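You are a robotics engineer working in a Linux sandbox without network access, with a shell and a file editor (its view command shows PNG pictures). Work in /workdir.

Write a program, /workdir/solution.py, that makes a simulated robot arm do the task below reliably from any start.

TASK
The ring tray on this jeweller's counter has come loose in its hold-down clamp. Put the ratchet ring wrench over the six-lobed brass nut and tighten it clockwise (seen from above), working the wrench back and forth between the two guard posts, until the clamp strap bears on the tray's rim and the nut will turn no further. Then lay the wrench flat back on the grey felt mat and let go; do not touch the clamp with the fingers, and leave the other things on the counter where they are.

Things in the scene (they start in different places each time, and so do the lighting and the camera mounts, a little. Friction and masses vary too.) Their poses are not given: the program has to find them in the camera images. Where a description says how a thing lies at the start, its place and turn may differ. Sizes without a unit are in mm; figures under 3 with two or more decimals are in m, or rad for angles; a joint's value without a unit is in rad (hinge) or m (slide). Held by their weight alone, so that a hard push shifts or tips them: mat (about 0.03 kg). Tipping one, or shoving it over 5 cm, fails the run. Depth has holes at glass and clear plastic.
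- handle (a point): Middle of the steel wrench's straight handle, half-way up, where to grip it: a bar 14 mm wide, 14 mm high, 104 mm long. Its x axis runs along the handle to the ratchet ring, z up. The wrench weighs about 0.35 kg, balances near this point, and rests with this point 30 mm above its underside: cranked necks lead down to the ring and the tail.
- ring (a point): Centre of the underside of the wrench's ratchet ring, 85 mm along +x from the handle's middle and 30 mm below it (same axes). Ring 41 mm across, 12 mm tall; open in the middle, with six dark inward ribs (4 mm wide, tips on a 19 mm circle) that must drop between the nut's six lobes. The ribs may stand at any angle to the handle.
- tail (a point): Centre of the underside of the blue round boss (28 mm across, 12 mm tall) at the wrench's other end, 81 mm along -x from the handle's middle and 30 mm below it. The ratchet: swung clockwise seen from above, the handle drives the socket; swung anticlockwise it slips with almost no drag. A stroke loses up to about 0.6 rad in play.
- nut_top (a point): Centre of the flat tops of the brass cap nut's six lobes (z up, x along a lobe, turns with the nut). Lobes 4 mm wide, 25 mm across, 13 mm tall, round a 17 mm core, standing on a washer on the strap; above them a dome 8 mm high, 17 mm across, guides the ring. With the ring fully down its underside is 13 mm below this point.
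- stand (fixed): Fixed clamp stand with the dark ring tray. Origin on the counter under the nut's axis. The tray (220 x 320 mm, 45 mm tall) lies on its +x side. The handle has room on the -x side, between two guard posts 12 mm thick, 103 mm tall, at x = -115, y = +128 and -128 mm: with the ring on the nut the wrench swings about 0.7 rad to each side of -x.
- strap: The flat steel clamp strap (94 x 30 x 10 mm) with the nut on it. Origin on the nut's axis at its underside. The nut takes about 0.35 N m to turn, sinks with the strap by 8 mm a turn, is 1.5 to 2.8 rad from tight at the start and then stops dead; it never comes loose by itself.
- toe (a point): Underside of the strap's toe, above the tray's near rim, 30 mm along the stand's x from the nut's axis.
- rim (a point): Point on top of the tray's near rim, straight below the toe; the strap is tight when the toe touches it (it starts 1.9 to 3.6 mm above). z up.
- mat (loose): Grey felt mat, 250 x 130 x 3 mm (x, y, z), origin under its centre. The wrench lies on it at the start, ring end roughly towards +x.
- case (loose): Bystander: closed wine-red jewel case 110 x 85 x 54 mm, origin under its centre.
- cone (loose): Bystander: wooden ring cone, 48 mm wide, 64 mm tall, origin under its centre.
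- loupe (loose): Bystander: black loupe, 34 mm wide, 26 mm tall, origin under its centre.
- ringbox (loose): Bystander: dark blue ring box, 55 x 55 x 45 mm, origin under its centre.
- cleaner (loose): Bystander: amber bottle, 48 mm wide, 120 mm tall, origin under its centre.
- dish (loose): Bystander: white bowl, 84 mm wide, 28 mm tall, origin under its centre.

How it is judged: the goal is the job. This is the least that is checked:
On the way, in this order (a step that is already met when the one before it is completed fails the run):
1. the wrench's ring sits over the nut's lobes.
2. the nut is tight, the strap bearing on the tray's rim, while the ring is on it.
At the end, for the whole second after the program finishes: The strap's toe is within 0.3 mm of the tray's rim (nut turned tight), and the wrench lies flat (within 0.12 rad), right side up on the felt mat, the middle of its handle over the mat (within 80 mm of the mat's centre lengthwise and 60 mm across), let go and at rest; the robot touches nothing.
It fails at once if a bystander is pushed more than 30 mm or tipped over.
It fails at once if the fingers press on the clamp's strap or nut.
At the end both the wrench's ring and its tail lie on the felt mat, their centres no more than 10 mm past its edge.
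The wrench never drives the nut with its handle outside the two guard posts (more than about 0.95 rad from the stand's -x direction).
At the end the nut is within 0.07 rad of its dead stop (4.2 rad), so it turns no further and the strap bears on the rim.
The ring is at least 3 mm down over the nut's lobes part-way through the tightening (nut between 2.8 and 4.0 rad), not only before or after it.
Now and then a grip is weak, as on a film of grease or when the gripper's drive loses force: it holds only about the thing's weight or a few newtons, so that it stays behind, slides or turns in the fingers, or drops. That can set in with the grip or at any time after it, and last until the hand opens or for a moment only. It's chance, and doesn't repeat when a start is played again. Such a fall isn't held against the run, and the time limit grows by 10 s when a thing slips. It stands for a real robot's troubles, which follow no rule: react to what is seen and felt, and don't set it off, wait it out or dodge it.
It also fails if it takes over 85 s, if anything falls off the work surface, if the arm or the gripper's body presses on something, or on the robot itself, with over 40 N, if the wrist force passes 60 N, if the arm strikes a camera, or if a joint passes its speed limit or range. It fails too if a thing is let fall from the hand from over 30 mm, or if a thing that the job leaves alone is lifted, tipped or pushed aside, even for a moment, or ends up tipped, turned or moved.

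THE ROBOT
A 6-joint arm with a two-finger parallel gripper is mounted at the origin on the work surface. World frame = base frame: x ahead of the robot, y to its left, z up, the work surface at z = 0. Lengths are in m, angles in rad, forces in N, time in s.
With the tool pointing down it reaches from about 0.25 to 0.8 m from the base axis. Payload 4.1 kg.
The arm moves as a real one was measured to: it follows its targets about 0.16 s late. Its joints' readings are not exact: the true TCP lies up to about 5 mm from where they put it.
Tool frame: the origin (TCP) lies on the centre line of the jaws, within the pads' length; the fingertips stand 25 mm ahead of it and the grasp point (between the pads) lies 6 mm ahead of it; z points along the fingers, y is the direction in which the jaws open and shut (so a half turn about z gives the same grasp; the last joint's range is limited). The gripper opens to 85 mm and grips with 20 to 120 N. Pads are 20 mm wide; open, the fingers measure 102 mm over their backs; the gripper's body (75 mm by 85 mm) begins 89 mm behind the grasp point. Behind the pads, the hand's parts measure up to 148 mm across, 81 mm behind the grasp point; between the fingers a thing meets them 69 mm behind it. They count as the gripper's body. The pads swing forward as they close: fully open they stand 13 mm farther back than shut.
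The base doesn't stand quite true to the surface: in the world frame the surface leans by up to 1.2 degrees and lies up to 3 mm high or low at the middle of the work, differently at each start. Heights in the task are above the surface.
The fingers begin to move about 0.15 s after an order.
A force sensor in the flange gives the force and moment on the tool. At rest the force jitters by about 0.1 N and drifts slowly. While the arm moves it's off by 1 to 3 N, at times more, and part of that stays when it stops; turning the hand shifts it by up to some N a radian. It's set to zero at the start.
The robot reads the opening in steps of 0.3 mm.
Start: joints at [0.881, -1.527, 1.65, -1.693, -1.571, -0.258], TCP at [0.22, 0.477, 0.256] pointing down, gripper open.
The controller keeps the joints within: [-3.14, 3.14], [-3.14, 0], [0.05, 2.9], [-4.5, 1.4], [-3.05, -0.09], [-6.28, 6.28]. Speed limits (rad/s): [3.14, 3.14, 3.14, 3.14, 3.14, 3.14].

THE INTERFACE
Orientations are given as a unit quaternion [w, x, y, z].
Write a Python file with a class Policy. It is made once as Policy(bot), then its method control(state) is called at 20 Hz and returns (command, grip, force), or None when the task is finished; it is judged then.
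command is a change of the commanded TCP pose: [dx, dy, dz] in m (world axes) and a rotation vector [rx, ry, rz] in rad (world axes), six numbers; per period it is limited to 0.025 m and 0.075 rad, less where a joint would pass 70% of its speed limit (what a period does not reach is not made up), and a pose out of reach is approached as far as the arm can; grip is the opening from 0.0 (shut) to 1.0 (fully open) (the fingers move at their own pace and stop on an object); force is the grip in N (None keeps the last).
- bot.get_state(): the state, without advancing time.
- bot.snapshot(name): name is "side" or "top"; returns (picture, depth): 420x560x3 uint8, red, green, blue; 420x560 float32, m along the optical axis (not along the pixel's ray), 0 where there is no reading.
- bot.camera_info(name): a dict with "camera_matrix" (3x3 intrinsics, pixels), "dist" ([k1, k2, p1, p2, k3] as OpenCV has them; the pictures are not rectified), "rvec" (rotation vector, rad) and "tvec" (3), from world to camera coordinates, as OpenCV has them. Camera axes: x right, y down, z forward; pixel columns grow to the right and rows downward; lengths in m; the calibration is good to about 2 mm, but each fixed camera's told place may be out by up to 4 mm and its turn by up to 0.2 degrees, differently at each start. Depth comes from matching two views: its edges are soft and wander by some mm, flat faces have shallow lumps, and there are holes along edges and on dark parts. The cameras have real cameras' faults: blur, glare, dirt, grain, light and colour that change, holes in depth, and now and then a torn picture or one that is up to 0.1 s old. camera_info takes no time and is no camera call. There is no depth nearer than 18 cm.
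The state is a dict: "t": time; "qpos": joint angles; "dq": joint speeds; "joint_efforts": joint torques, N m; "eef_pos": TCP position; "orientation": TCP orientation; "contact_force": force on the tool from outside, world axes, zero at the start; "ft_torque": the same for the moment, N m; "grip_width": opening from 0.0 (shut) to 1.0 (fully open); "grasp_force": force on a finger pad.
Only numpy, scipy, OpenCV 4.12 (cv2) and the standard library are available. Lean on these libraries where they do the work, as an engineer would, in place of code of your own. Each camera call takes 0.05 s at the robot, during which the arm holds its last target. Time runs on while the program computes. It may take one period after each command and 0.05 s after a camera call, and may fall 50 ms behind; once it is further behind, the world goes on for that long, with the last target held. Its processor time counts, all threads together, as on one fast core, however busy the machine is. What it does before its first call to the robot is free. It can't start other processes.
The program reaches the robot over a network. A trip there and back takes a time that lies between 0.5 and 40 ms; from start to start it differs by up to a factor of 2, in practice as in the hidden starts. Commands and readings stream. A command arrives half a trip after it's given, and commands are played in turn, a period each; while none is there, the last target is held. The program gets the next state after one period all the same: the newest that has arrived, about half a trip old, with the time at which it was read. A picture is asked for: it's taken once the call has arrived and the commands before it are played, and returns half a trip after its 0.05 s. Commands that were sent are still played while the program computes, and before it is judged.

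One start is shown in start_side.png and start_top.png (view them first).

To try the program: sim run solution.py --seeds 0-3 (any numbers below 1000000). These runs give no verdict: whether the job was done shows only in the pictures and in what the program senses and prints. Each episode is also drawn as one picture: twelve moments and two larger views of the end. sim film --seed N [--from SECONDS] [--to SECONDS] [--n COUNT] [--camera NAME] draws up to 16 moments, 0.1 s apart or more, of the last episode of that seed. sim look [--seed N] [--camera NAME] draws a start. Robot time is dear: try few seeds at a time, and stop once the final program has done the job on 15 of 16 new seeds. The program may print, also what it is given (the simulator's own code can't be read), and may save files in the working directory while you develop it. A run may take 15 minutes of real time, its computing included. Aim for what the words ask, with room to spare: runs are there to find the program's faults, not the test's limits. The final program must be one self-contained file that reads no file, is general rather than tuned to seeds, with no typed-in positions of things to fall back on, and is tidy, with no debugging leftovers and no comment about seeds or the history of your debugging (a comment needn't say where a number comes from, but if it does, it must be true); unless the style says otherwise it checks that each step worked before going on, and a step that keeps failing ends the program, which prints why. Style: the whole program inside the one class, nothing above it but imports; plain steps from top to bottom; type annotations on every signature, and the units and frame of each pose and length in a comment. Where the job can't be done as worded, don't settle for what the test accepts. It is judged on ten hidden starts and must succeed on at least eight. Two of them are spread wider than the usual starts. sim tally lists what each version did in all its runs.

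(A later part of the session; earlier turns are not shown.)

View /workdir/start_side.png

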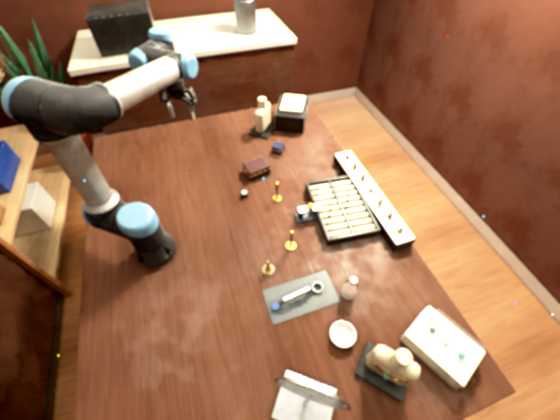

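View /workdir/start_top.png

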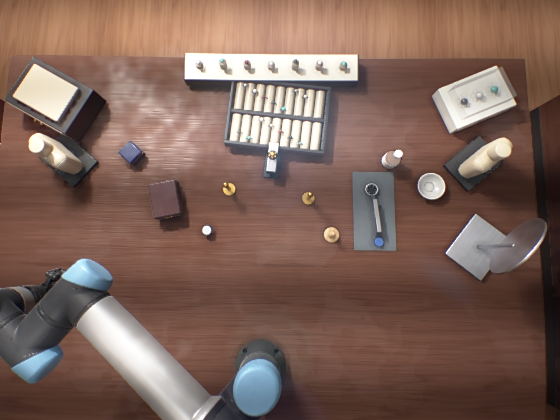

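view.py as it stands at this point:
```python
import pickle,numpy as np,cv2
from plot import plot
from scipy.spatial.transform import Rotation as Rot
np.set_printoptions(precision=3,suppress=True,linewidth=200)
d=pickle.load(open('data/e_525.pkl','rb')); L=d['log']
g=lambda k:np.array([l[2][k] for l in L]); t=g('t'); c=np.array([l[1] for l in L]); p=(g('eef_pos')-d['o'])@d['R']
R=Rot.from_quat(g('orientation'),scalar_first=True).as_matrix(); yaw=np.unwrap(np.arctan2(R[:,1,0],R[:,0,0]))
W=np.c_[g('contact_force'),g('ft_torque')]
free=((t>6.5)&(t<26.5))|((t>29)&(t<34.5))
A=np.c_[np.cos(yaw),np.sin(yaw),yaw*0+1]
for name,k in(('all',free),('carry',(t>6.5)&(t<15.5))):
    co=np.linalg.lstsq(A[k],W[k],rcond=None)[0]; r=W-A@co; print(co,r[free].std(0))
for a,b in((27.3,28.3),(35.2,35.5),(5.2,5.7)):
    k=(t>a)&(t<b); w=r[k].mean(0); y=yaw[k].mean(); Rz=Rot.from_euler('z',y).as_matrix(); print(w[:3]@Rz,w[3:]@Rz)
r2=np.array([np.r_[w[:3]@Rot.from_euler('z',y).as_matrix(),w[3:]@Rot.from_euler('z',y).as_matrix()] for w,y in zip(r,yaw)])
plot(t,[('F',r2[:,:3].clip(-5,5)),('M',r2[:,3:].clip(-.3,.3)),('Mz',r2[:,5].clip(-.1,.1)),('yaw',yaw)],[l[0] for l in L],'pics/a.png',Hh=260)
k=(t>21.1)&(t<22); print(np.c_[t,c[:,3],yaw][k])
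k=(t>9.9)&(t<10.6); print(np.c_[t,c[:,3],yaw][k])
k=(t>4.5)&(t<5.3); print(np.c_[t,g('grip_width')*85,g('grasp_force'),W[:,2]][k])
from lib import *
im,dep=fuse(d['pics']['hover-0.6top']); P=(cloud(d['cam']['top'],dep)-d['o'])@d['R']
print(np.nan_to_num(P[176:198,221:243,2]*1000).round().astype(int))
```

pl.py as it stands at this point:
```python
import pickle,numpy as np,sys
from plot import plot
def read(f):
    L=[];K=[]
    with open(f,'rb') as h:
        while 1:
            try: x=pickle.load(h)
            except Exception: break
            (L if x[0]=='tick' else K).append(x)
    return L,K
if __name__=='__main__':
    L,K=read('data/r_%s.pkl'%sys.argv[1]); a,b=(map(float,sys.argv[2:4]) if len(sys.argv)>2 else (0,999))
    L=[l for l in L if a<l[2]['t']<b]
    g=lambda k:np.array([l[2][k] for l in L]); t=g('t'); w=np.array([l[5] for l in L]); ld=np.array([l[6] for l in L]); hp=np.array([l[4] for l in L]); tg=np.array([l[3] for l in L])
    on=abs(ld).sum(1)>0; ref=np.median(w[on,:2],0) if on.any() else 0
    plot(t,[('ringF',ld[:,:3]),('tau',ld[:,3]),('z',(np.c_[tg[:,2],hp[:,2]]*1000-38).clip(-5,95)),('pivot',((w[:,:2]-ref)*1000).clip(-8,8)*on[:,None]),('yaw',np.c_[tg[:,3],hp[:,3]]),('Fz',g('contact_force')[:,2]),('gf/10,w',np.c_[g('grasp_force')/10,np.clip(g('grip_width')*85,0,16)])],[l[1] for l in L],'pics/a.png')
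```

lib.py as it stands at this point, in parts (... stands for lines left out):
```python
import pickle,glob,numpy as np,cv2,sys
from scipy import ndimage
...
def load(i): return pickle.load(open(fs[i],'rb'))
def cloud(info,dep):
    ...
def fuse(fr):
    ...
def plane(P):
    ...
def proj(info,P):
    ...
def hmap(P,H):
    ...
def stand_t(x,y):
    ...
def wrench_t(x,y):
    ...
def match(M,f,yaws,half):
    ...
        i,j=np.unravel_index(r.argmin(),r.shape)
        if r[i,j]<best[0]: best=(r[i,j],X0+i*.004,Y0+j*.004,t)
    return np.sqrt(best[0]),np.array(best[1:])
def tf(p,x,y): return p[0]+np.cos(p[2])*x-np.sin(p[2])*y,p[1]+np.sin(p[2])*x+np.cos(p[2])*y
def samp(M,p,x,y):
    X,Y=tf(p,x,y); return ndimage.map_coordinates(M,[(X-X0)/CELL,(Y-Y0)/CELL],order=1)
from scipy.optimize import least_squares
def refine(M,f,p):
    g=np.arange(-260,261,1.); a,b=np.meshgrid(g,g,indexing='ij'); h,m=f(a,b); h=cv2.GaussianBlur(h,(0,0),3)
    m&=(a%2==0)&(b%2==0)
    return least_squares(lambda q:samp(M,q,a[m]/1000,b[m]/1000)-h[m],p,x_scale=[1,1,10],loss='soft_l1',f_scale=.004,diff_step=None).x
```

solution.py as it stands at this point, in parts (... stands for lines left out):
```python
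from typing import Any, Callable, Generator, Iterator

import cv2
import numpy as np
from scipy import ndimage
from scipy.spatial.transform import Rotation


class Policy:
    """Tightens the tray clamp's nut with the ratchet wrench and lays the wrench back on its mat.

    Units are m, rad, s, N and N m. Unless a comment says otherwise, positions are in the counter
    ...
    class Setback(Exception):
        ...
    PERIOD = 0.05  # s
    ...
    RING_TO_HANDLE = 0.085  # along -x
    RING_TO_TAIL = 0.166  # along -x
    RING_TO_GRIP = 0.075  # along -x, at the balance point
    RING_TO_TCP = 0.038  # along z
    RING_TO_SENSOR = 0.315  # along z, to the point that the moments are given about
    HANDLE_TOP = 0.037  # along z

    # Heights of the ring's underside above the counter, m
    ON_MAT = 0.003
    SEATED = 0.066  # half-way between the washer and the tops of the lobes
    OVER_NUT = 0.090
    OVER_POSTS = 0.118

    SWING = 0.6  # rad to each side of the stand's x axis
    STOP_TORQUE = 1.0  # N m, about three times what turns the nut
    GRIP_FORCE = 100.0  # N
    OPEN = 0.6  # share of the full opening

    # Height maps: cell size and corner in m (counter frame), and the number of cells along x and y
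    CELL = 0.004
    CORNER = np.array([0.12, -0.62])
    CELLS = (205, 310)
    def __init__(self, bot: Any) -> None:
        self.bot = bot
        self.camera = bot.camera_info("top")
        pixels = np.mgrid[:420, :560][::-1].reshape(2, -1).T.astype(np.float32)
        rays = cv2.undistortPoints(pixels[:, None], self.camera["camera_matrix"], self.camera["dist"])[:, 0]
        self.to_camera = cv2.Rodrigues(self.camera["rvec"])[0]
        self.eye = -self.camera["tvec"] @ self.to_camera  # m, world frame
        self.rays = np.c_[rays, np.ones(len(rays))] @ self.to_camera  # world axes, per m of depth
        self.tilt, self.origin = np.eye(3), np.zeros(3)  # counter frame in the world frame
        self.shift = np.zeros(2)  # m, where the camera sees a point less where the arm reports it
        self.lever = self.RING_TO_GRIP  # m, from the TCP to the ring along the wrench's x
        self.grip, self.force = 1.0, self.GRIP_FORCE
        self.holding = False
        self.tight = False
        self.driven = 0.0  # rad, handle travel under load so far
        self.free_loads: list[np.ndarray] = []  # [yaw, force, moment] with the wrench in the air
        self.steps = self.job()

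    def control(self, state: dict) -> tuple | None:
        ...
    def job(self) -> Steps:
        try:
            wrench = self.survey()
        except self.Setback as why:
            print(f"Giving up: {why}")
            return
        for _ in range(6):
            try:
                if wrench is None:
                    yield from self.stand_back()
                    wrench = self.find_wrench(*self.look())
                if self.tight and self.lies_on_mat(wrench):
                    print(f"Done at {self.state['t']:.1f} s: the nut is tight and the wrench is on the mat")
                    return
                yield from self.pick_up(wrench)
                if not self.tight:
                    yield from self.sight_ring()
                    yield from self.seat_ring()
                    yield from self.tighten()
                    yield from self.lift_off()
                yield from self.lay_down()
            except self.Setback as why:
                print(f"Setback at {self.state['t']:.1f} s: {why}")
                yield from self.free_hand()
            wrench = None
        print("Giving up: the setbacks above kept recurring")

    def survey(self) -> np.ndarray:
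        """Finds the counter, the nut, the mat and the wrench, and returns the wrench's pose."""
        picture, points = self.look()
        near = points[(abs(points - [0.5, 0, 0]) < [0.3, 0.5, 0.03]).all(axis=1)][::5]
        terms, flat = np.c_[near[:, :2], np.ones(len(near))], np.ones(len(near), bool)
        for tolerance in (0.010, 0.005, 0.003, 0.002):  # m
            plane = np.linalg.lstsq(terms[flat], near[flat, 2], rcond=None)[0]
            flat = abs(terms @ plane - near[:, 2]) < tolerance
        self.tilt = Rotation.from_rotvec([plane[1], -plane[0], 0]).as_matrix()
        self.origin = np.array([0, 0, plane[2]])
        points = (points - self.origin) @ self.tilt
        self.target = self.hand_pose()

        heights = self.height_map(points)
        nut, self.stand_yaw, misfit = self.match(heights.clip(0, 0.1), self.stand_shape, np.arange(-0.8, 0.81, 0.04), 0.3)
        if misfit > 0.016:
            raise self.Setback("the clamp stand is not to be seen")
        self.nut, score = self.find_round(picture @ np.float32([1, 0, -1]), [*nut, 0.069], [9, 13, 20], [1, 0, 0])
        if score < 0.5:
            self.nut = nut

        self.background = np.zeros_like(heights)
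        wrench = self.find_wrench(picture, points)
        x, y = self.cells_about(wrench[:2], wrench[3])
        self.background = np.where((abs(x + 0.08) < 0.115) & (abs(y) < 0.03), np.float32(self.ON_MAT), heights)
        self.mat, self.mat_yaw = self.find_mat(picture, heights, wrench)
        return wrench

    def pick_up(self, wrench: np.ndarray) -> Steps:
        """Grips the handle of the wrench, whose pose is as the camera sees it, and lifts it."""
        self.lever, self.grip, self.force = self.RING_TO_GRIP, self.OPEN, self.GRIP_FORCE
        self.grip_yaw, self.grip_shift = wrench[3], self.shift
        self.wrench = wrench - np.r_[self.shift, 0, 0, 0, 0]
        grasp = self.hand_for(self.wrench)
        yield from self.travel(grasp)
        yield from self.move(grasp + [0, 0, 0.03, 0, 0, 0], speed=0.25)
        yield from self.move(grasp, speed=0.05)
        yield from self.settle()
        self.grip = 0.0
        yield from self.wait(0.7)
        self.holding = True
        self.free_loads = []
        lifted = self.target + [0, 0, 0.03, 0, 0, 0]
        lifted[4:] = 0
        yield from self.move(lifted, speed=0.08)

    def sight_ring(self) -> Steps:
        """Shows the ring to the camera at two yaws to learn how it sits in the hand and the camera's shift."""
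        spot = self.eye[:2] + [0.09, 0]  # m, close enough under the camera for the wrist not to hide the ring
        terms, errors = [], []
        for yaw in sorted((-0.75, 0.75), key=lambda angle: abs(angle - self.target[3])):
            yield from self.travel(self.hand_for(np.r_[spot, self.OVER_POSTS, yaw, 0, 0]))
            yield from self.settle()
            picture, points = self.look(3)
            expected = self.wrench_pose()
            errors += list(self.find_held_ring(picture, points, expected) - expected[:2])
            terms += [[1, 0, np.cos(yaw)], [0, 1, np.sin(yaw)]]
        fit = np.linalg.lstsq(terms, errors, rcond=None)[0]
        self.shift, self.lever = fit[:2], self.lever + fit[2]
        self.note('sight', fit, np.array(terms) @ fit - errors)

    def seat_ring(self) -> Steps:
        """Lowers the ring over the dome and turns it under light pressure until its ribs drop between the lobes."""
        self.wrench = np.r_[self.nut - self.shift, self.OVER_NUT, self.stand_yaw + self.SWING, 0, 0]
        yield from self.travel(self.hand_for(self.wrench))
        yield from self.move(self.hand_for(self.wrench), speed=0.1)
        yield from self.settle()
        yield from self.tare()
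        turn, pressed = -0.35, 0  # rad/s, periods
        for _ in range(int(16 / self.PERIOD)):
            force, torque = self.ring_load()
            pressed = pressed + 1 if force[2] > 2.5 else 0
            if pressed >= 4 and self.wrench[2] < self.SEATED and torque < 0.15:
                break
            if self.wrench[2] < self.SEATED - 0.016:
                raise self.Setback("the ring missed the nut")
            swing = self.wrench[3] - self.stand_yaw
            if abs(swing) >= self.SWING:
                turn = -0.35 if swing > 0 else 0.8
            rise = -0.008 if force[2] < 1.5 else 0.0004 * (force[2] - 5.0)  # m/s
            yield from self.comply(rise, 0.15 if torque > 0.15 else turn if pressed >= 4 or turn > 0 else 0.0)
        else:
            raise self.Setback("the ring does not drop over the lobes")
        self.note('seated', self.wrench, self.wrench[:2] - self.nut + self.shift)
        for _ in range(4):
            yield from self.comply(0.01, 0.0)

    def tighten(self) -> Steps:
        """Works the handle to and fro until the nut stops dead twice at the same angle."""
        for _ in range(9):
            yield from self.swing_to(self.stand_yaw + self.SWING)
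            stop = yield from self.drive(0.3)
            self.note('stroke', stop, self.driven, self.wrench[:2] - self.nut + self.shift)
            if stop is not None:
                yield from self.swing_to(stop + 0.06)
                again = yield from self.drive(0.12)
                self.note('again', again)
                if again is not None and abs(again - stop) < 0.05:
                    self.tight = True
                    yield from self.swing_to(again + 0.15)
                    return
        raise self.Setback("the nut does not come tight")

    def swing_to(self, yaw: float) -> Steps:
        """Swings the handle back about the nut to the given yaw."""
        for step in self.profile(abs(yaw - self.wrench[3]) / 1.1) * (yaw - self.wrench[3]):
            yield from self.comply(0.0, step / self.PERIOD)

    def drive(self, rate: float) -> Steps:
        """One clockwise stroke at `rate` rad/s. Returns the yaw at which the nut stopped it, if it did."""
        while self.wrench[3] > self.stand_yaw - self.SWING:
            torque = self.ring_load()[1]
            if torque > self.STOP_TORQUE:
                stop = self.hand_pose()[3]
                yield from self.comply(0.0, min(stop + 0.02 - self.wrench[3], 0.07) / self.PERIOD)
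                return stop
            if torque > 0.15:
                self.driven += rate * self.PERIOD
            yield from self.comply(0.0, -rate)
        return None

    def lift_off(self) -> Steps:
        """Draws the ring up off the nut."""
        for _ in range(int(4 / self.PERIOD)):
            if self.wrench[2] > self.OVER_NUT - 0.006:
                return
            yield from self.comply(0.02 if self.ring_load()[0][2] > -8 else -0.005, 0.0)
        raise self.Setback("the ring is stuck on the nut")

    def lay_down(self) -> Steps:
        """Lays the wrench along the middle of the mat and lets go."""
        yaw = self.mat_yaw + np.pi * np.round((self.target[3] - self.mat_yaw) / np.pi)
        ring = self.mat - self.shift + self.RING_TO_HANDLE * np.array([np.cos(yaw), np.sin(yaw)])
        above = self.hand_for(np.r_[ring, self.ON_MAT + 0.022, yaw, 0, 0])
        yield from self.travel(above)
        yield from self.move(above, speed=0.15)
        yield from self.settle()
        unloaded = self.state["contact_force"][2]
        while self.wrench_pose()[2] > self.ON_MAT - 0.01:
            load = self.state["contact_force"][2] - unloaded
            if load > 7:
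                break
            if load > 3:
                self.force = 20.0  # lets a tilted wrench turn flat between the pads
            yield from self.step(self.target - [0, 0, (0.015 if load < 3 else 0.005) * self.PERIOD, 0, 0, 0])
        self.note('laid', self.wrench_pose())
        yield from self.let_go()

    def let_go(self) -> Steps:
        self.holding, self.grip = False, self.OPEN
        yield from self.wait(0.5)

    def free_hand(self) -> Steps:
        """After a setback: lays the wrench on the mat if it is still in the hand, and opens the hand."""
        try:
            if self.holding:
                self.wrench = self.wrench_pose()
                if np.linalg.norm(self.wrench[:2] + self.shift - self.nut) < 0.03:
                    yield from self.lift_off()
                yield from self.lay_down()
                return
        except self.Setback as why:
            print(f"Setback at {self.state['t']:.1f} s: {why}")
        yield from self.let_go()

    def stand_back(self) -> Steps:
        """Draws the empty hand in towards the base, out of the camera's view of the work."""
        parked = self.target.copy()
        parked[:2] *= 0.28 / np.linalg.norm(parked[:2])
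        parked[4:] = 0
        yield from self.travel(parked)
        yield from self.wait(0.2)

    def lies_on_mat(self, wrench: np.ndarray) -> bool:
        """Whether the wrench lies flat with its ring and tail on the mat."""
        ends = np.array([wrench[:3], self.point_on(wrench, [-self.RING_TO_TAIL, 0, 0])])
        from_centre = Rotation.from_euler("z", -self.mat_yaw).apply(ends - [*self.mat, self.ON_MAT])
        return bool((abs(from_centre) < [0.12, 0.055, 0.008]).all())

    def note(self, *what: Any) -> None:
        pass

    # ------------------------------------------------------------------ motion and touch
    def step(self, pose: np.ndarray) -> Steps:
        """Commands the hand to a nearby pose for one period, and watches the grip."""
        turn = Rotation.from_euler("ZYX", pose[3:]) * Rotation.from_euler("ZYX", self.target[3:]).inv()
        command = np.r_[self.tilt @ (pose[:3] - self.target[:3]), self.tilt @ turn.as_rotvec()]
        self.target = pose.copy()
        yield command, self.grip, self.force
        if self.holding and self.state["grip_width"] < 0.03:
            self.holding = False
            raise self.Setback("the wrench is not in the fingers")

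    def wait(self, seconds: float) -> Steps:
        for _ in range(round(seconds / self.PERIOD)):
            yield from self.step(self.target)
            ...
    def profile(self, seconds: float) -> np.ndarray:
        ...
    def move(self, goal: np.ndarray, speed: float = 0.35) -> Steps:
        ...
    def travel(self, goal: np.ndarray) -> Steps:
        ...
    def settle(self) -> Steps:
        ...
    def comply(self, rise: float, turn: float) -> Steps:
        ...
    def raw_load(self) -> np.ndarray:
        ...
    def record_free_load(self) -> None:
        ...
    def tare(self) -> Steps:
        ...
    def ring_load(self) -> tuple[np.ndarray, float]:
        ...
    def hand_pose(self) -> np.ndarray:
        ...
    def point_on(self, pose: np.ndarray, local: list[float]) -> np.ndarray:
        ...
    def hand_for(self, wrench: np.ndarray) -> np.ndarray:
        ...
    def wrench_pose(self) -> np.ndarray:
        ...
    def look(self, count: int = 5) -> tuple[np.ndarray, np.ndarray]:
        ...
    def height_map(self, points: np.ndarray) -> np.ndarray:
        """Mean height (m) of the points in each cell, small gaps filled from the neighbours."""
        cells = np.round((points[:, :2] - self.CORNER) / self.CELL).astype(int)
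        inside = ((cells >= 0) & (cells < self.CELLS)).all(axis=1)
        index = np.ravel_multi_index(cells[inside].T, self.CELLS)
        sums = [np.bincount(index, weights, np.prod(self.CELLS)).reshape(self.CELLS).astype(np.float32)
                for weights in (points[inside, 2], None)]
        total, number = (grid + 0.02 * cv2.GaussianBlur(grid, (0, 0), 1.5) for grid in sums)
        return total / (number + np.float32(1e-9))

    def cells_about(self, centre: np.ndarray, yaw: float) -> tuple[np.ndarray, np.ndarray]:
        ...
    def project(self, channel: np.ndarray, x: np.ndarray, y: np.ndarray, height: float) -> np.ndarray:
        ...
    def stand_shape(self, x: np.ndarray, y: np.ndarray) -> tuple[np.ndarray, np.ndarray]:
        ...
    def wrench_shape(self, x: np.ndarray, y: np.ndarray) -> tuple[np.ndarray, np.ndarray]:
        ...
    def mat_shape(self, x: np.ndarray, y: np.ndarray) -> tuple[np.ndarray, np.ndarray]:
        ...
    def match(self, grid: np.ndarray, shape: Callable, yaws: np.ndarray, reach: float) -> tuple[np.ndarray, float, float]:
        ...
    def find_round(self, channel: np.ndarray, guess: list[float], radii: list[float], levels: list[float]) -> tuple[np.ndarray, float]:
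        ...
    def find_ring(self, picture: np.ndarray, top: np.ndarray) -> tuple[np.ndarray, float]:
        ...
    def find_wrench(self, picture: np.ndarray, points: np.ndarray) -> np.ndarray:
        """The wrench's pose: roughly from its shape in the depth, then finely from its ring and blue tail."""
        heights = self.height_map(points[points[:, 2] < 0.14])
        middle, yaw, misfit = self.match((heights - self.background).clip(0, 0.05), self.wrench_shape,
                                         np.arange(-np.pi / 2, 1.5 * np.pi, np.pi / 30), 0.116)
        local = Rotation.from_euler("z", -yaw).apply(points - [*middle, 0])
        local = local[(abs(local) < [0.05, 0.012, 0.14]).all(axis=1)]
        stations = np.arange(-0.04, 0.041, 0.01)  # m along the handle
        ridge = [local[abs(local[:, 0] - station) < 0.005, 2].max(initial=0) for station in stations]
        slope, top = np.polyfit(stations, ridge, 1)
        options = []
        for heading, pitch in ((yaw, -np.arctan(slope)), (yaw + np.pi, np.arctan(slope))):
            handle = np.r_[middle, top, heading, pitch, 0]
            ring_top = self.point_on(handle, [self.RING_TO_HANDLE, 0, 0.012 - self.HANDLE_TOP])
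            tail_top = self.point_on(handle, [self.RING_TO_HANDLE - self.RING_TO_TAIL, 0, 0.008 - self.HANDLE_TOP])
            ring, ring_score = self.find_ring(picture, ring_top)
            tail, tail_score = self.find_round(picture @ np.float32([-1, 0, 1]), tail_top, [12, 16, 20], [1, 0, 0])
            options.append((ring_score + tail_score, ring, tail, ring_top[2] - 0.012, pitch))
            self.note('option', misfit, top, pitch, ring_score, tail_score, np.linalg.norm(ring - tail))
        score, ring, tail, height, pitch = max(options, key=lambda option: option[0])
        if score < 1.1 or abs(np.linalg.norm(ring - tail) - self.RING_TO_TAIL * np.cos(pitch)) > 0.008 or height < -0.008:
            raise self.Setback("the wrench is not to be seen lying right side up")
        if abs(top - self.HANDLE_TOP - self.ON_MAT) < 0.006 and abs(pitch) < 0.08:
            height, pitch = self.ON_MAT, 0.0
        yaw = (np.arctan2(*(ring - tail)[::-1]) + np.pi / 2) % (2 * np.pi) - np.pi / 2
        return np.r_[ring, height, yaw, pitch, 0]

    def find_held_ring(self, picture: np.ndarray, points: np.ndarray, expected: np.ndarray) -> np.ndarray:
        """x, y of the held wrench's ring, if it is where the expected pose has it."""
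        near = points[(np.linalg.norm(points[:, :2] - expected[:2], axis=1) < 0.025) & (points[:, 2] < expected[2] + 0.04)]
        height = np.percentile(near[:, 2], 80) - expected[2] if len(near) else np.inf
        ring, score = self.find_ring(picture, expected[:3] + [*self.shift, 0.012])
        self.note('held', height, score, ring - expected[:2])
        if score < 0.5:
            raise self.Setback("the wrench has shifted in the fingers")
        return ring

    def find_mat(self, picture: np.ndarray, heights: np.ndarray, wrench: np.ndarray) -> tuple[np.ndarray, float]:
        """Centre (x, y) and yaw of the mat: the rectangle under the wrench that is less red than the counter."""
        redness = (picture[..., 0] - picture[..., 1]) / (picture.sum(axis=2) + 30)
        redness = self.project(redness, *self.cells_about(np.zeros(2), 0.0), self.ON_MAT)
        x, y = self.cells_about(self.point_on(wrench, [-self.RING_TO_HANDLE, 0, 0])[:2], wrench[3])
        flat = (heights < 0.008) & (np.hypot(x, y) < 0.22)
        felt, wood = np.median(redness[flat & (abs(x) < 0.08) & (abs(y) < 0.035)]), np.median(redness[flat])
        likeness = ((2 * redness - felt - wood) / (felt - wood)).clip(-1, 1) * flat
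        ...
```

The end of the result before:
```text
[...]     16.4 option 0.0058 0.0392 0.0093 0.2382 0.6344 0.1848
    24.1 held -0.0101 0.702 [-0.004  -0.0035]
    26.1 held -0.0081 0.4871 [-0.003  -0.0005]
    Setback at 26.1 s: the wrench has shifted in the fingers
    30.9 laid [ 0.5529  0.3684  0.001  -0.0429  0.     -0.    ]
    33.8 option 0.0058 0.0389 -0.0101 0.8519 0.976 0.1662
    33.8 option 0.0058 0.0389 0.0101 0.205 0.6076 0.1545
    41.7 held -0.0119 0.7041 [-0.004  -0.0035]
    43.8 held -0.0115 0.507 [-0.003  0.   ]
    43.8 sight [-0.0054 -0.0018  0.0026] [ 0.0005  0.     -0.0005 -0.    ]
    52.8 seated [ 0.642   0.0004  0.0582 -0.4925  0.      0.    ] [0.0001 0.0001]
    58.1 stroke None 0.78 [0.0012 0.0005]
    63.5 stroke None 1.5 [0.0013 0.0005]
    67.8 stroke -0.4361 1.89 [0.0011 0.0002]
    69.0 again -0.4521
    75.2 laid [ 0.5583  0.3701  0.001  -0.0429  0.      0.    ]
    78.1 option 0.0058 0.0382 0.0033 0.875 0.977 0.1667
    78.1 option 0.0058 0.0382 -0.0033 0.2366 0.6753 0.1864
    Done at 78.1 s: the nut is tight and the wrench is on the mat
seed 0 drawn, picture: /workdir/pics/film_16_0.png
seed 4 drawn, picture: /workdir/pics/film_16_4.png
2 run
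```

```bash
cd /workdir; python3 pl.py 23731 44 72; cat > view.py <<'E'
from pl import *
import cv2
exec(open('solution.py').read())
class Bot:
    def __init__(s,c): s.c=c
    def camera_info(s,c): return s.c
rows=[]
for f,idx in(('77315',(1,2,5)),('23731',(1,3,4))):
    L,K=read('data/r_%s.pkl'%f); a=[];b=[]
    for i in idx:
        _,t,pic,pts,tg,tilt,org,cam=K[i]; p=Policy(Bot(cam)); p.tilt,p.origin,p.target=tilt,org,tg; w=p.wrench_pose()
        x,y=np.mgrid[80:-160:-.6,130:-130:-.8*1]/1000; x,y=np.mgrid[60:-160:-.75,120:-120:-.75]/1000
        a.append(np.dstack([p.project(pic[...,c].astype(np.float32),x+w[0],y+w[1],.13) for c in(2,1,0)]).clip(0,255).astype(np.uint8))
        from scipy.spatial import cKDTree
        d,j=cKDTree(pts[:,:2]).query(np.dstack([x+w[0],y+w[1]])); b.append(cv2.applyColorMap(((pts[j,2]-.06)/.11*255*(d<.003)).clip(0,255).astype(np.uint8),cv2.COLORMAP_TURBO))
    rows.append(np.vstack([np.hstack(a),np.hstack(b)]))
cv2.imwrite('pics/b.png',np.hstack(rows))
E
python3 view.py
```

View /workdir/pics/a.png

View /workdir/pics/b.png

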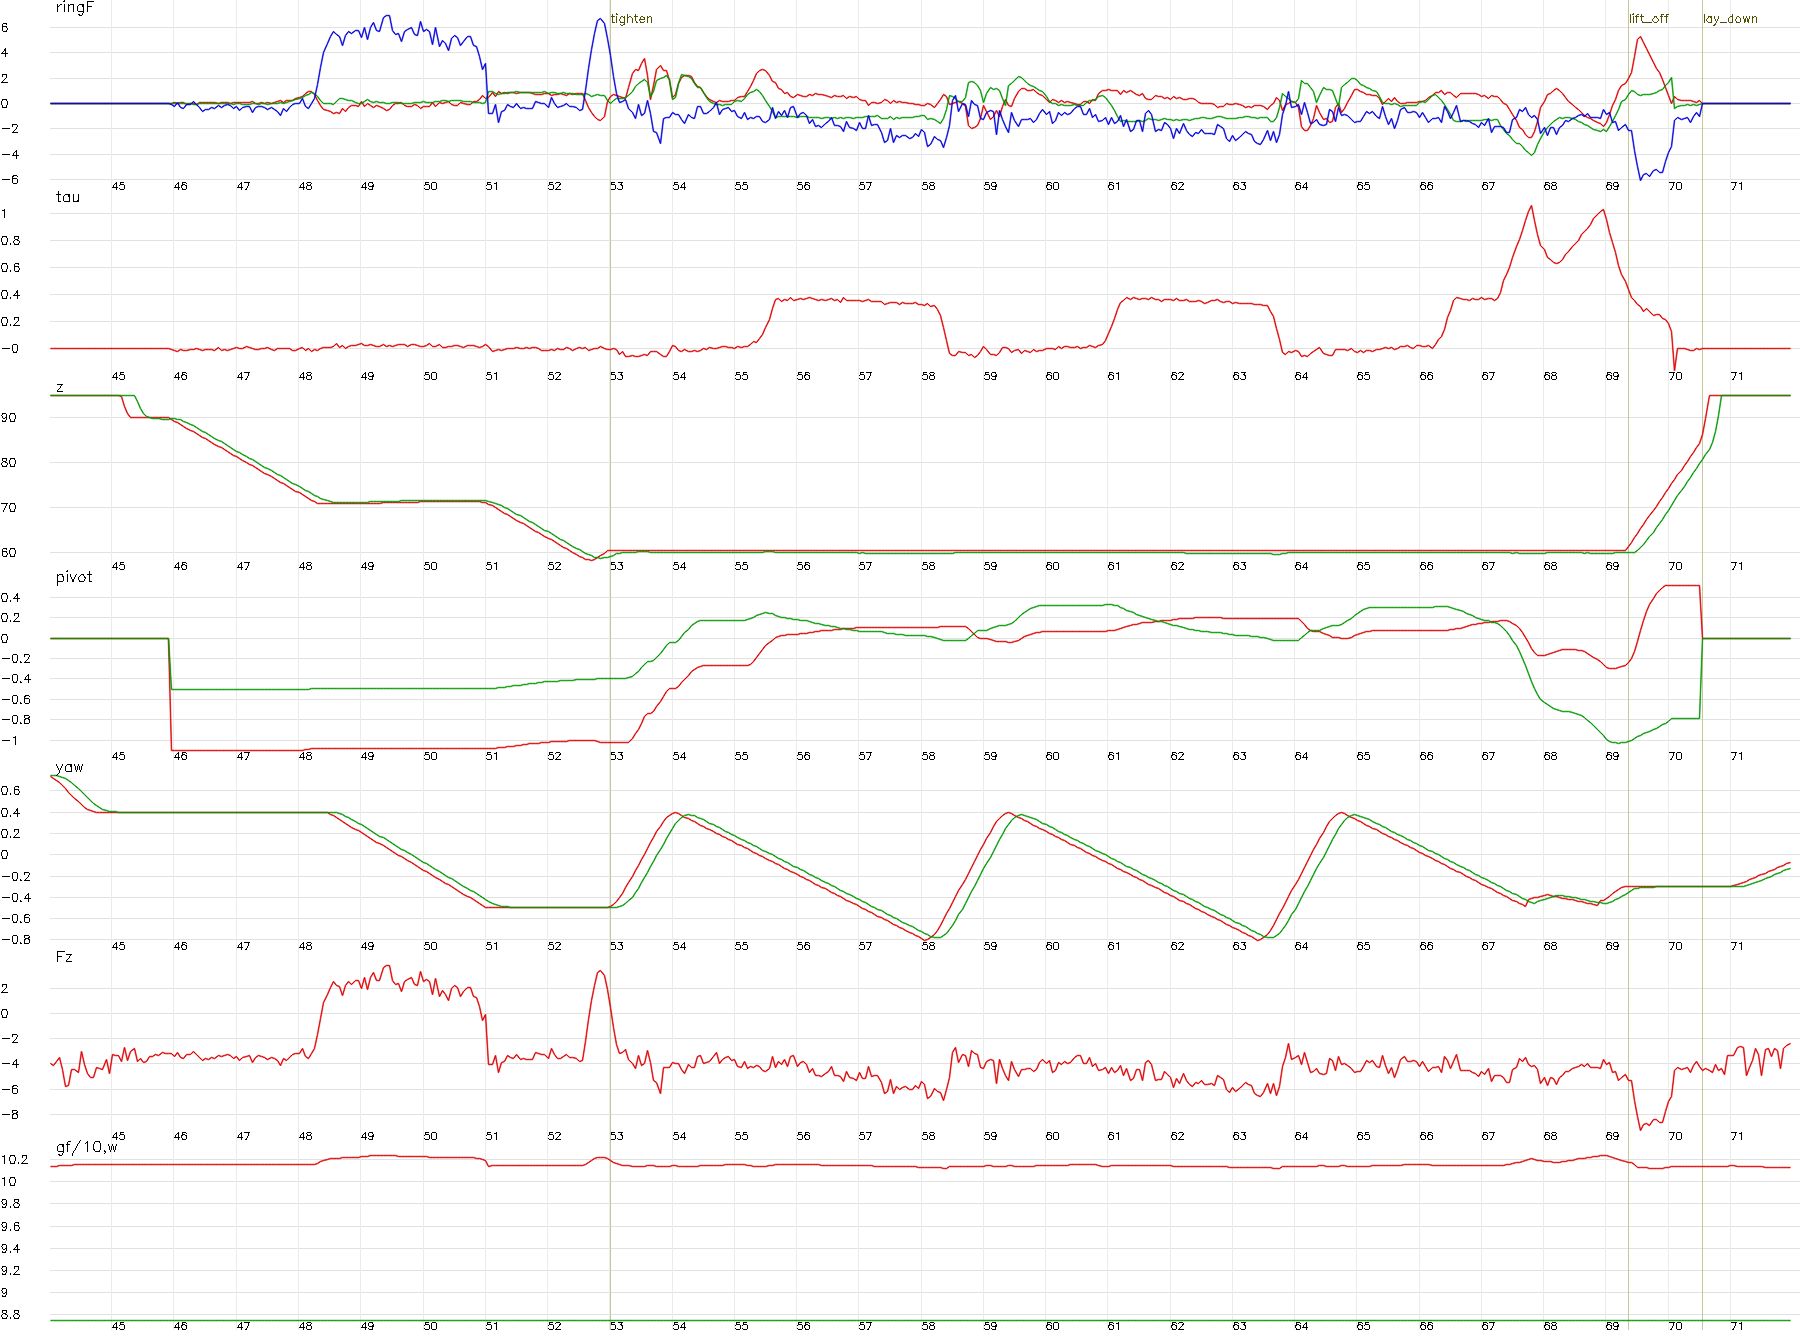

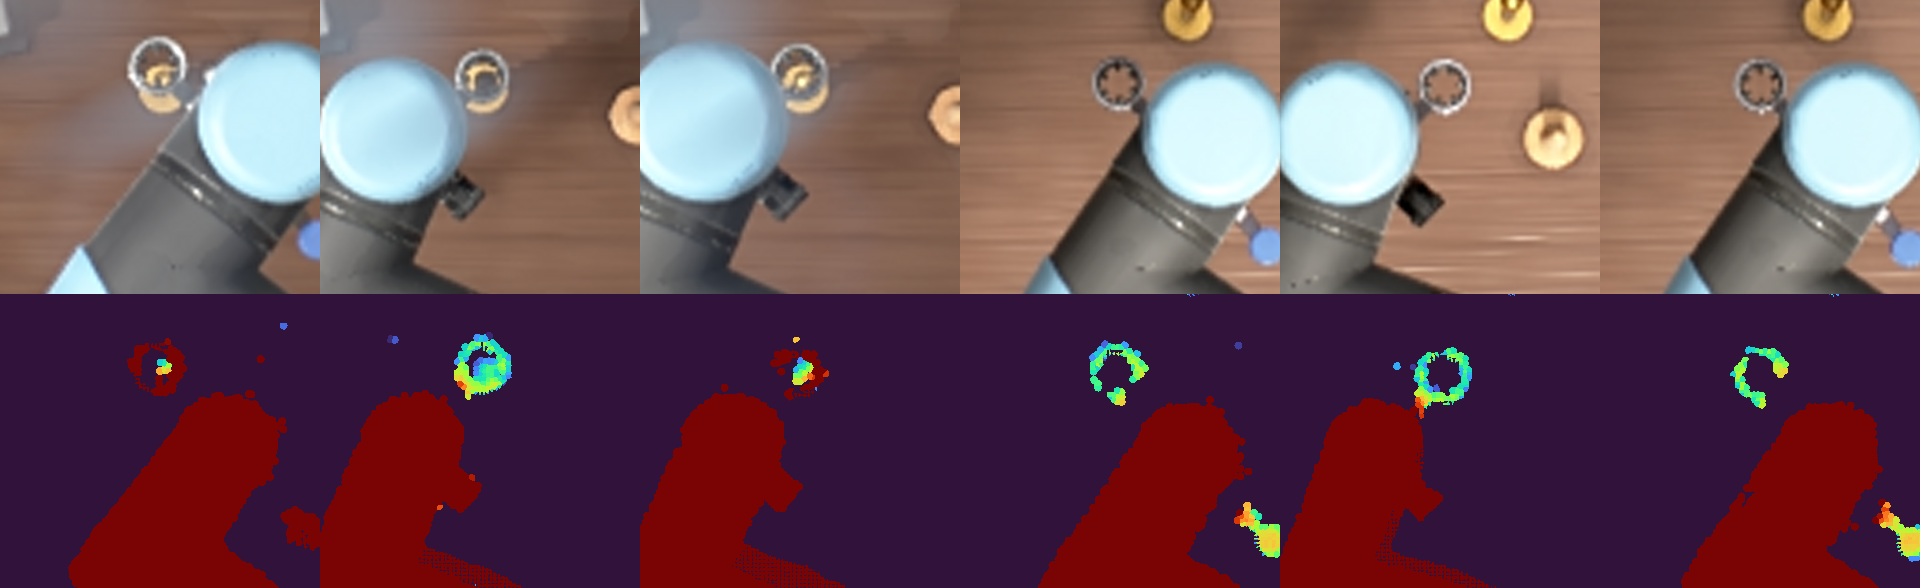

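```bash
cd /workdir; python3 pl.py 77315 23 27; cat > view.py <<'E'
from pl import *
np.set_printoptions(precision=3,suppress=True,linewidth=200)
for f in('77315','23731'):
    L,K=read('data/r_%s.pkl'%f)
    w=np.array([l[2]['grip_width'] for l in L]); W=np.array([np.r_[l[2]['contact_force'],l[2]['ft_torque']] for l in L])
    for i in np.where((w[:-1]>.55)&(w[1:]<=.55))[0]:
        d=W[i+24:i+30].mean(0)-W[i-5:i].mean(0); y=L[i][4][3]; print(f,round(L[i][2]['t'],1),d[2].round(2),'My',(-np.sin(y)*d[3]+np.cos(y)*d[4]).round(3),'peak',W[i:i+12,2].max().round(1),w[i+12]*85)
E
python3 view.py
```

View /workdir/pics/a.png

```text
77315 5.4 -5.11 My 0.034 peak 10.7 7.813231850117095
77315 24.9 -1.18 My -0.018 peak 10.8 12.813700234192037
77315 33.4 -5.23 My -0.008 peak 10.4 7.813231850117095
77315 49.7 -5.47 My -0.007 peak 11.6 7.813231850117095
77315 66.0 -5.21 My -0.003 peak 12.2 7.813231850117095
77315 82.4 -5.32 My -0.016 peak 11.6 7.813231850117095
23731 4.8 -5.26 My 0.002 peak 10.4 8.750819672131147
23731 20.6 -4.79 My -0.003 peak 12.9 8.750819672131147
23731 38.2 -4.47 My -0.002 peak 12.1 8.750819672131147
```

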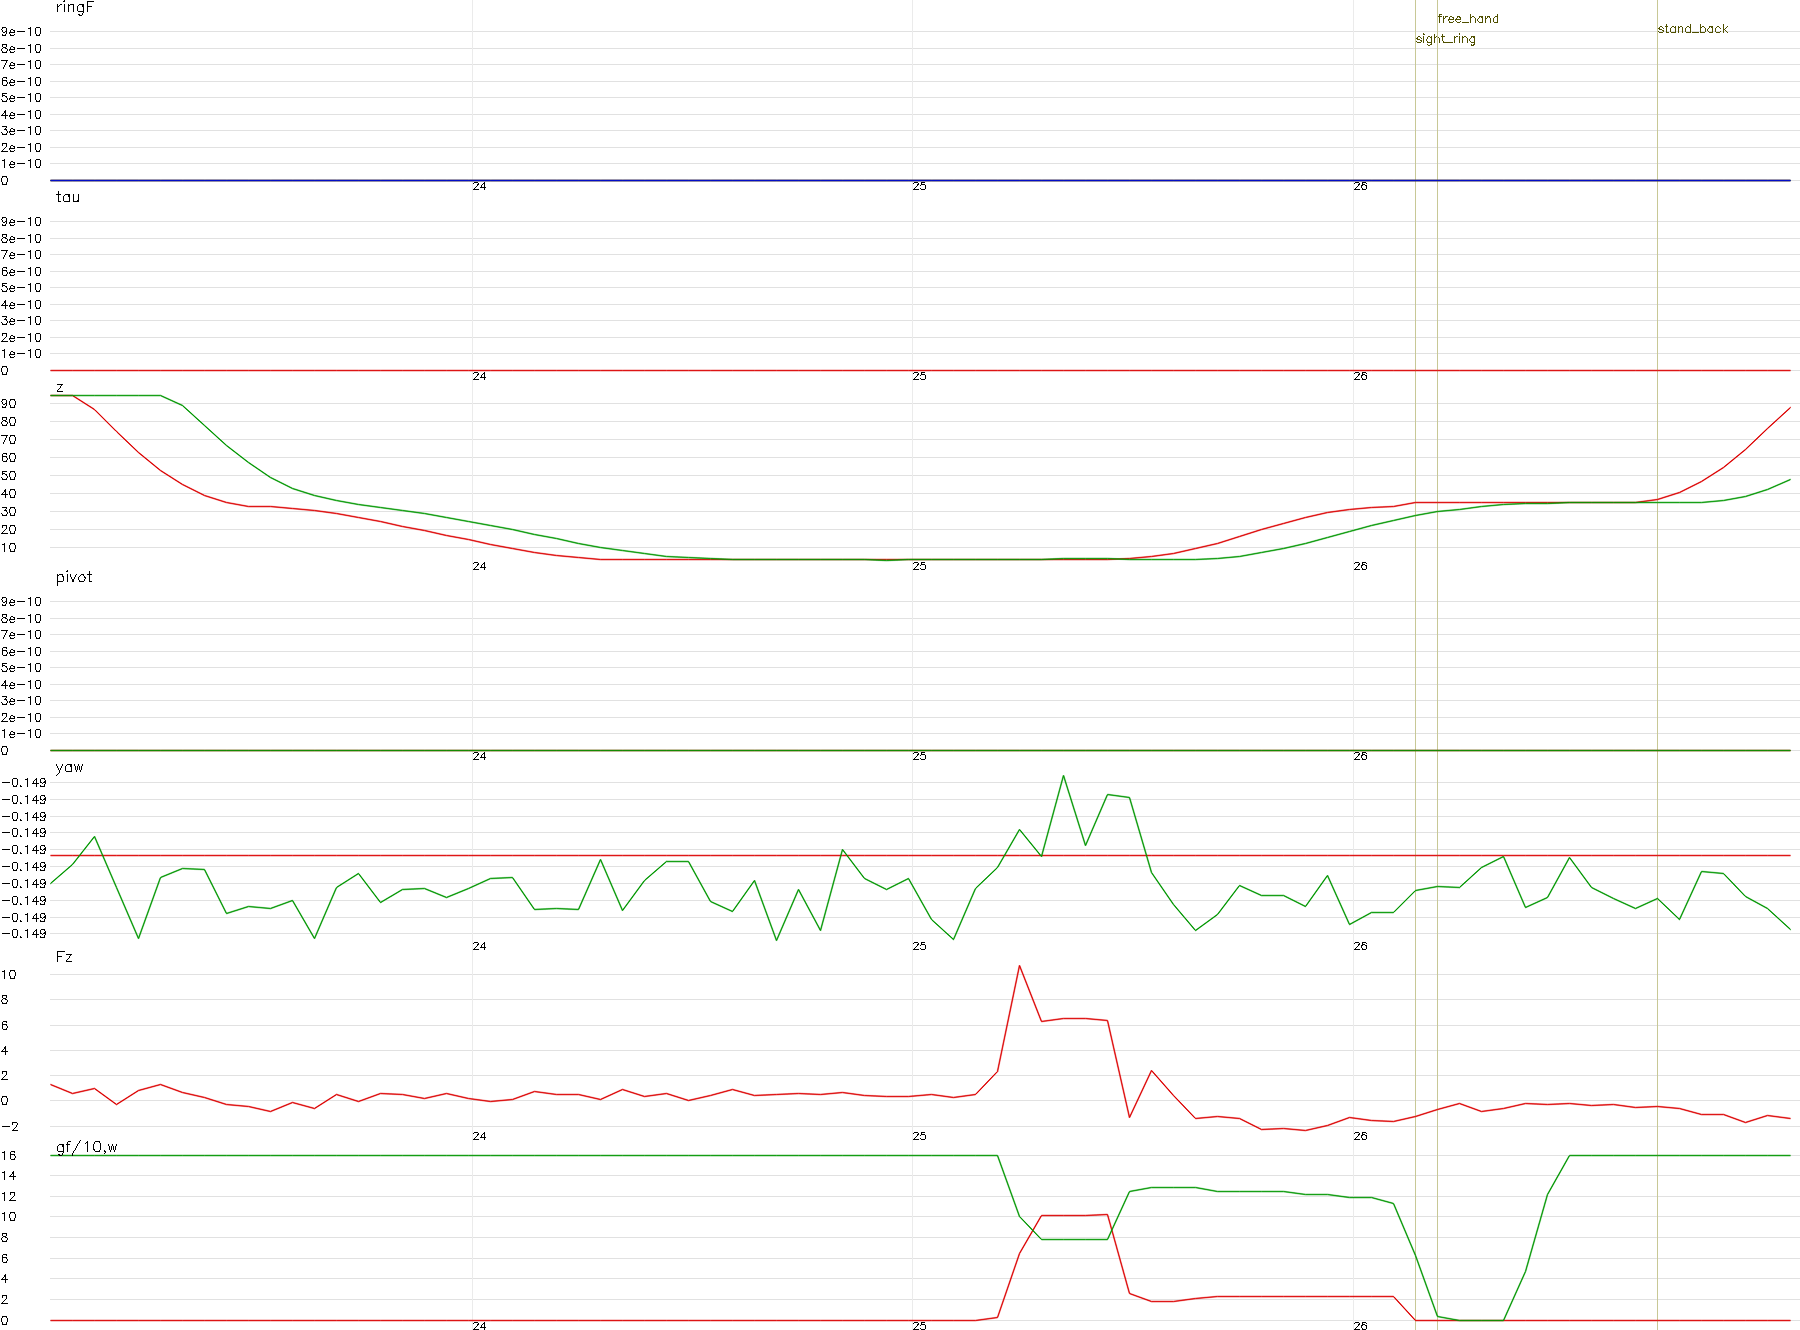

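```bash
cd /workdir; cat > ed.py <<'E'
import re
def sub(s,name,new):
    m=re.search(r'    def %s\(.*?(?=\n    def |\n    # -----|\Z)'%name,s,re.S); assert m,name
    return s[:m.start()]+new.strip('\n')+'\n'+s[m.end():]
def rep(s,a,b):
    assert s.count(a)==1,(a,s.count(a)); return s.replace(a,b)
E
cat > e1.py <<'E'
from ed import *
s=open('solution.py').read()
s=rep(s,'from scipy import ndimage\n','from scipy.optimize import least_squares\n')
s=rep(s,'Generator, Iterator','Generator')
s=rep(s,"        self.holding = False\n        self.tight","        self.holding = False\n        self.weak = False  # the present grip has lost force\n        self.tight")
s=rep(s,'''                if not self.tight:
                    yield from self.sight_ring()
                    yield from self.seat_ring()
                    yield from self.tighten()
                    yield from self.lift_off()
''','''                if not self.tight:
                    if not self.on_nut():
                        yield from self.sight_ring()
                        yield from self.bring_to_nut()
                    yield from self.seat_ring()
                    yield from self.tighten()
''')
s=rep(s,"        heights = self.height_map(points)\n","        heights = self.height_map(points)\n")
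s=rep(s,"self.height_map(points[points[:, 2] < 0.14])","self.height_map(points)")
s=rep(s,"inside = ((cells >= 0) & (cells < self.CELLS)).all(axis=1)","inside = ((cells >= 0) & (cells < self.CELLS)).all(axis=1) & (points[:, 2] < 0.14)")
s=sub(s,'pick_up','''
    def pick_up(self, wrench: np.ndarray) -> Steps:
        """Grips the handle of the wrench, whose pose is as the camera sees it, and brings it level."""
        self.lever, self.grip, self.force = self.RING_TO_GRIP, self.OPEN, self.GRIP_FORCE
        self.wrench = wrench - np.r_[self.shift, 0, 0, 0, 0]
        grasp = self.hand_for(self.wrench)
        yield from self.travel(grasp)
        yield from self.move(grasp + [0, 0, 0.03, 0, 0, 0], speed=0.25)
        yield from self.move(grasp, speed=0.05)
        yield from self.settle()
        self.grip = 0.0
        yield from self.wait(0.6)
        self.holding, self.weak = True, False
        if self.on_nut():
            while abs(self.wrench[4]) > 1e-6:
                self.wrench[4] -= np.clip(self.wrench[4], -0.01, 0.01)
                yield from self.comply(0.0004 * self.ring_load()[0][2], 0.0)
        else:
            yield from self.move(grasp + [0, 0, 0.03, 0, 0, 0], speed=0.08)
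''')
s=sub(s,'sight_ring','''
    def sight_ring(self) -> Steps:
        """Shows the ring to the camera at two yaws to learn how it sits in the hand and the camera's shift."""
        spot = self.eye[:2] + [0.04, 0]  # m, close enough under the camera for the wrist not to hide the ring
        self.free_loads = []
        terms, errors = [], []
        for yaw in sorted((-0.75, 0.75), key=lambda angle: abs(angle - self.target[3])):
            yield from self.travel(self.hand_for(np.r_[spot, self.OVER_POSTS, yaw, 0, 0]))
            yield from self.settle()
            expected = self.wrench_pose()
            errors += list(self.find_held_ring(*self.look(3), expected) - expected[:2])
            terms += [[1, 0, np.cos(yaw)], [0, 1, np.sin(yaw)]]
        fit = np.linalg.lstsq(terms, errors, rcond=None)[0]
        self.note('sight', fit, np.array(terms) @ fit - errors, 'prior', -(fit[:2] - self.shift) @ [np.cos(self.wrench[3]), np.sin(self.wrench[3])])
        self.shift, self.lever = fit[:2], self.lever + fit[2]

    def bring_to_nut(self) -> Steps:
        """Holds the ring over the nut, handle at the start of a stroke, and zeroes the force sensor there."""
        self.wrench = np.r_[self.nut - self.shift, self.OVER_NUT, self.stand_yaw + self.SWING, 0, 0]
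        yield from self.travel(self.hand_for(self.wrench))
        yield from self.move(self.hand_for(self.wrench), speed=0.1)
        yield from self.settle()
        yield from self.tare()
''')
s=sub(s,'seat_ring','''
    def seat_ring(self) -> Steps:
        """Presses the ring on lightly and turns it until its ribs have dropped between the lobes and bite."""
        for _ in range(3):
            yield from self.press_down()
            while self.wrench[3] > self.stand_yaw - self.SWING and self.ring_load()[1] < self.BITE_TORQUE:
                if self.ring_load()[0][2] < 2.5:
                    yield from self.press_down()
                yield from self.comply(self.pressing_speed(), -0.45)
            bites = self.ring_load()[1] >= self.BITE_TORQUE
            yield from self.swing_to(self.stand_yaw + self.SWING, press=True)
            if bites:
                yield from self.press_down()
                self.note('seated', self.wrench, self.wrench[:2] - self.nut + self.shift)
                if self.wrench[2] < self.ON_LOBES - 0.005:
                    for _ in range(4):
                        yield from self.comply(0.01, 0.0)
                    return
        raise self.Setback("the ring does not drop over the lobes")

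    def pressing_speed(self) -> float:
        """Upward speed (m/s) that brings the ring down to bear with 5 N."""
        load = self.ring_load()[0][2]
        return -0.009 if load < 1.5 else 0.0004 * (load - 5.0)

    def press_down(self) -> Steps:
        """Lowers the ring until it bears on something."""
        bearing = 0  # periods
        while bearing < 3:
            if self.wrench[2] < self.ON_LOBES - 0.023:
                raise self.Setback("the ring missed the nut")
            yield from self.comply(self.pressing_speed(), 0.0)
            bearing = bearing + 1 if self.ring_load()[0][2] > 2.5 else 0
''')
s=sub(s,'tighten','''
    def tighten(self) -> Steps:
        """Works the handle to and fro until the nut stops dead twice at the same angle."""
        for _ in range(8):
            stop = yield from self.drive(0.6)
            self.note('stroke', stop, self.driven, self.wrench[:2] - self.nut + self.shift)
            if stop is not None:
                yield from self.swing_to(stop + 0.12)
                again = yield from self.drive(0.25)
                self.note('again', again)
                if again is not None and abs(again - stop) < 0.08:
                    self.tight = True
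                    yield from self.swing_to(min(again + 0.32, self.stand_yaw + self.SWING))
                    return
            yield from self.swing_to(self.stand_yaw + self.SWING)
        raise self.Setback("the nut does not come tight")
''')
s=sub(s,'swing_to','''
    def swing_to(self, yaw: float, press: bool = False) -> Steps:
        """Swings the handle back about the nut to the given yaw, pressing the ring down if asked."""
        for step in self.profile(abs(yaw - self.wrench[3]) / 1.1) * (yaw - self.wrench[3]):
            yield from self.comply(self.pressing_speed() if press else 0.0, step / self.PERIOD)
''')
s=sub(s,'drive','''
    def drive(self, rate: float) -> Steps:
        """One clockwise stroke at `rate` rad/s. Returns the yaw at which the nut stopped it, if it did."""
        greatest = 0.0  # N m
        while self.wrench[3] > self.stand_yaw - self.SWING:
            torque = self.ring_load()[1]
            greatest = max(greatest, torque)
            if torque > self.STOP_TORQUE:
                stop = self.hand_pose()[3]
                for _ in range(2):
                    yield from self.comply(0.0, min(stop - self.wrench[3], 0.065) / self.PERIOD)
                return stop
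            if torque > 0.15:
                self.driven += rate * self.PERIOD
            yield from self.comply(0.0, -rate)
        if greatest < self.BITE_TORQUE:
            raise self.Setback("the wrench swings without turning the nut")
        return None
''')
s=sub(s,'lay_down','''
    def lay_down(self) -> Steps:
        """Lays the wrench along the middle of the mat and lets go."""
        if self.on_nut():
            yield from self.lift_off()
        yaw = self.mat_yaw + np.pi * np.round((self.target[3] - self.mat_yaw) / np.pi)
        ring = self.mat - self.shift + self.RING_TO_HANDLE * np.array([np.cos(yaw), np.sin(yaw)])
        yield from self.travel(self.hand_for(np.r_[ring, self.ON_MAT, yaw, 0, 0]))
        yield from self.set_down()

    def set_down(self) -> Steps:
        """Lowers the wrench until it rests on what is flat below it, and lets go."""
        above = self.target.copy()
        above[2] = min(above[2], self.ON_MAT + 0.022 + self.RING_TO_TCP)
        yield from self.move(above, speed=0.15)
        yield from self.wait(0.3)
        unloaded = self.state["contact_force"][2]
        while self.wrench_pose()[2] > self.ON_MAT - 0.006:
            load = self.state["contact_force"][2] - unloaded
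            if load > 7:
                break
            if load > 3:
                self.force = 20.0  # lets a tilted wrench turn flat between the pads
            yield from self.step(self.target - [0, 0, (0.015 if load < 3 else 0.005) * self.PERIOD, 0, 0, 0])
        self.note('laid', self.wrench_pose())
        yield from self.let_go()
''')
s=sub(s,'free_hand','''
    def free_hand(self) -> Steps:
        """After a setback: leaves the wrench in the nearest safe place if it is still held, and opens the hand."""
        for _ in range(2):
            if not self.holding:
                break
            self.wrench = self.wrench_pose()
            if self.weak and self.on_nut() and self.wrench[2] < self.ON_LOBES - 0.005:
                break
            x, y = self.cells_about(self.target[:2] + self.shift, self.target[3])
            try:
                if self.weak and self.background[(abs(x) < 0.115) & (abs(y) < 0.035)].max(initial=0) < 0.01:
                    yield from self.set_down()
                else:
                    yield from self.lay_down()
                return
            except self.Setback as why:
                print(f"Setback at {self.state['t']:.1f} s: {why}")
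        yield from self.let_go()

    def on_nut(self) -> bool:
        """Whether the held wrench's ring is down round the nut."""
        wrench = self.wrench_pose()
        centred = np.linalg.norm(wrench[:2] + self.shift - self.nut) < 0.012
        return bool(centred and wrench[2] < self.OVER_NUT - 0.008)
''')
s=rep(s,'''            raise self.Setback("the wrench is not in the fingers")
''','''            raise self.Setback("the wrench is not in the fingers")
        if self.holding and not self.weak and self.state["grasp_force"] < 0.5 * self.force:
            self.weak = True
            raise self.Setback("the grip has gone weak")
''')
s=rep(s,"    SEATED = 0.066  # half-way between the washer and the tops of the lobes\n","    ON_LOBES = 0.072\n")
s=rep(s,"    STOP_TORQUE","    BITE_TORQUE = 0.15  # N m, well above the ratchet's drag and well below what turns the nut\n    STOP_TORQUE")
s=sub(s,'find_held_ring','''
    def find_held_ring(self, picture: np.ndarray, points: np.ndarray, expected: np.ndarray) -> np.ndarray:
        """x, y of the held wrench's ring: from the picture, or from the depth alone where glare hides it."""
        guess = expected[:3] + [*self.shift, 0.012]
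        near = points[(np.linalg.norm(points[:, :2] - guess[:2], axis=1) < 0.033) & (abs(points[:, 2] - guess[2] + 0.01) < 0.022)]
        if len(near) < 15:
            raise self.Setback("the wrench has shifted in the fingers")
        rough = least_squares(lambda centre: np.linalg.norm(near[:, :2] - centre, axis=1) - 0.017, guess[:2],
                              loss="cauchy", f_scale=0.004).x
        fine, score = self.find_ring(picture, np.r_[rough, guess[2]])
        self.note('held', len(near), np.percentile(near[:, 2], 80) - guess[2], score, fine - expected[:2], rough - expected[:2])
        return fine if score > 0.4 and np.linalg.norm(fine - rough) < 0.008 else rough
''')
open('solution.py','w').write(s)
E
python3 e1.py; cat > view.py <<'E'
from pl import *
np.set_printoptions(precision=4,suppress=True,linewidth=200)
exec(open('solution.py').read())
class Bot:
    def __init__(s,c): s.c=c
    def camera_info(s,c): return s.c
for f,idx in(('77315',(1,2,5)),('23731',(1,3,4))):
    L,K=read('data/r_%s.pkl'%f)
    for i in idx:
        _,t,pic,pts,tg,tilt,org,cam=K[i]; p=Policy(Bot(cam)); p.tilt,p.origin,p.target=tilt,org,tg; w=p.wrench_pose(); p.note=print
        p.find_held_ring(pic.astype(np.float32),pts,w)
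        for pr in(([14,17,19,21,22.5],[-1,0,1,1,-.5]),([15,17.5,20,22],[-1,1,1,-1]),([14,17,19.5,21.5],[-1,1,1,0])):
            r,sc=p.find_round(pic.astype(np.float32).mean(2),w[:3]+[0,0,.012],*pr); print('    ',r-w[:2],round(sc,2))
E
python3 view.py
```

```text
held 69 -0.0047712256908415684 0.6126313209533691 [0.0034 0.0031] [0.0044 0.0036]
     [0.002 0.003] 0.52
     [0.003 0.003] 0.63
     [0.003 0.003] 0.62
held 72 -0.011658691406249894 0.38681623339653015 [ 0.0029 -0.0018] [0.0054 0.0002]
     [ 0.001  -0.0015] 0.44
     [ 0.0025 -0.0015] 0.46
     [ 0.003  -0.0015] 0.43
held 53 -0.012195818662643326 0.24652110040187836 [-0.0015  0.0023] [0.     0.0038]
     [-0.003  0.002] 0.35
     [-0.002  0.002] 0.33
     [-0.0015  0.002 ] 0.28
held 47 -0.013313875138759618 0.28099268674850464 [-0.0014  0.0011] [0.0001 0.0031]
     [-0.0005  0.001 ] 0.46
     [-0.0015  0.001 ] 0.4
     [-0.01   -0.0135] 0.33
held 60 -0.01508645766973496 0.700721025466919 [-0.0042 -0.0037] [-0.0032 -0.0017]
     [-0.004 -0.003] 0.59
     [-0.004  -0.0035] 0.74
     [-0.004  -0.0035] 0.71
held 41 -0.012103431463241582 0.486621230840683 [-0.0032 -0.0004] [-0.0012 -0.0004]
     [-0.0025 -0.001 ] 0.54
     [-0.003  -0.0005] 0.58
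     [-0.003  -0.0005] 0.52
```

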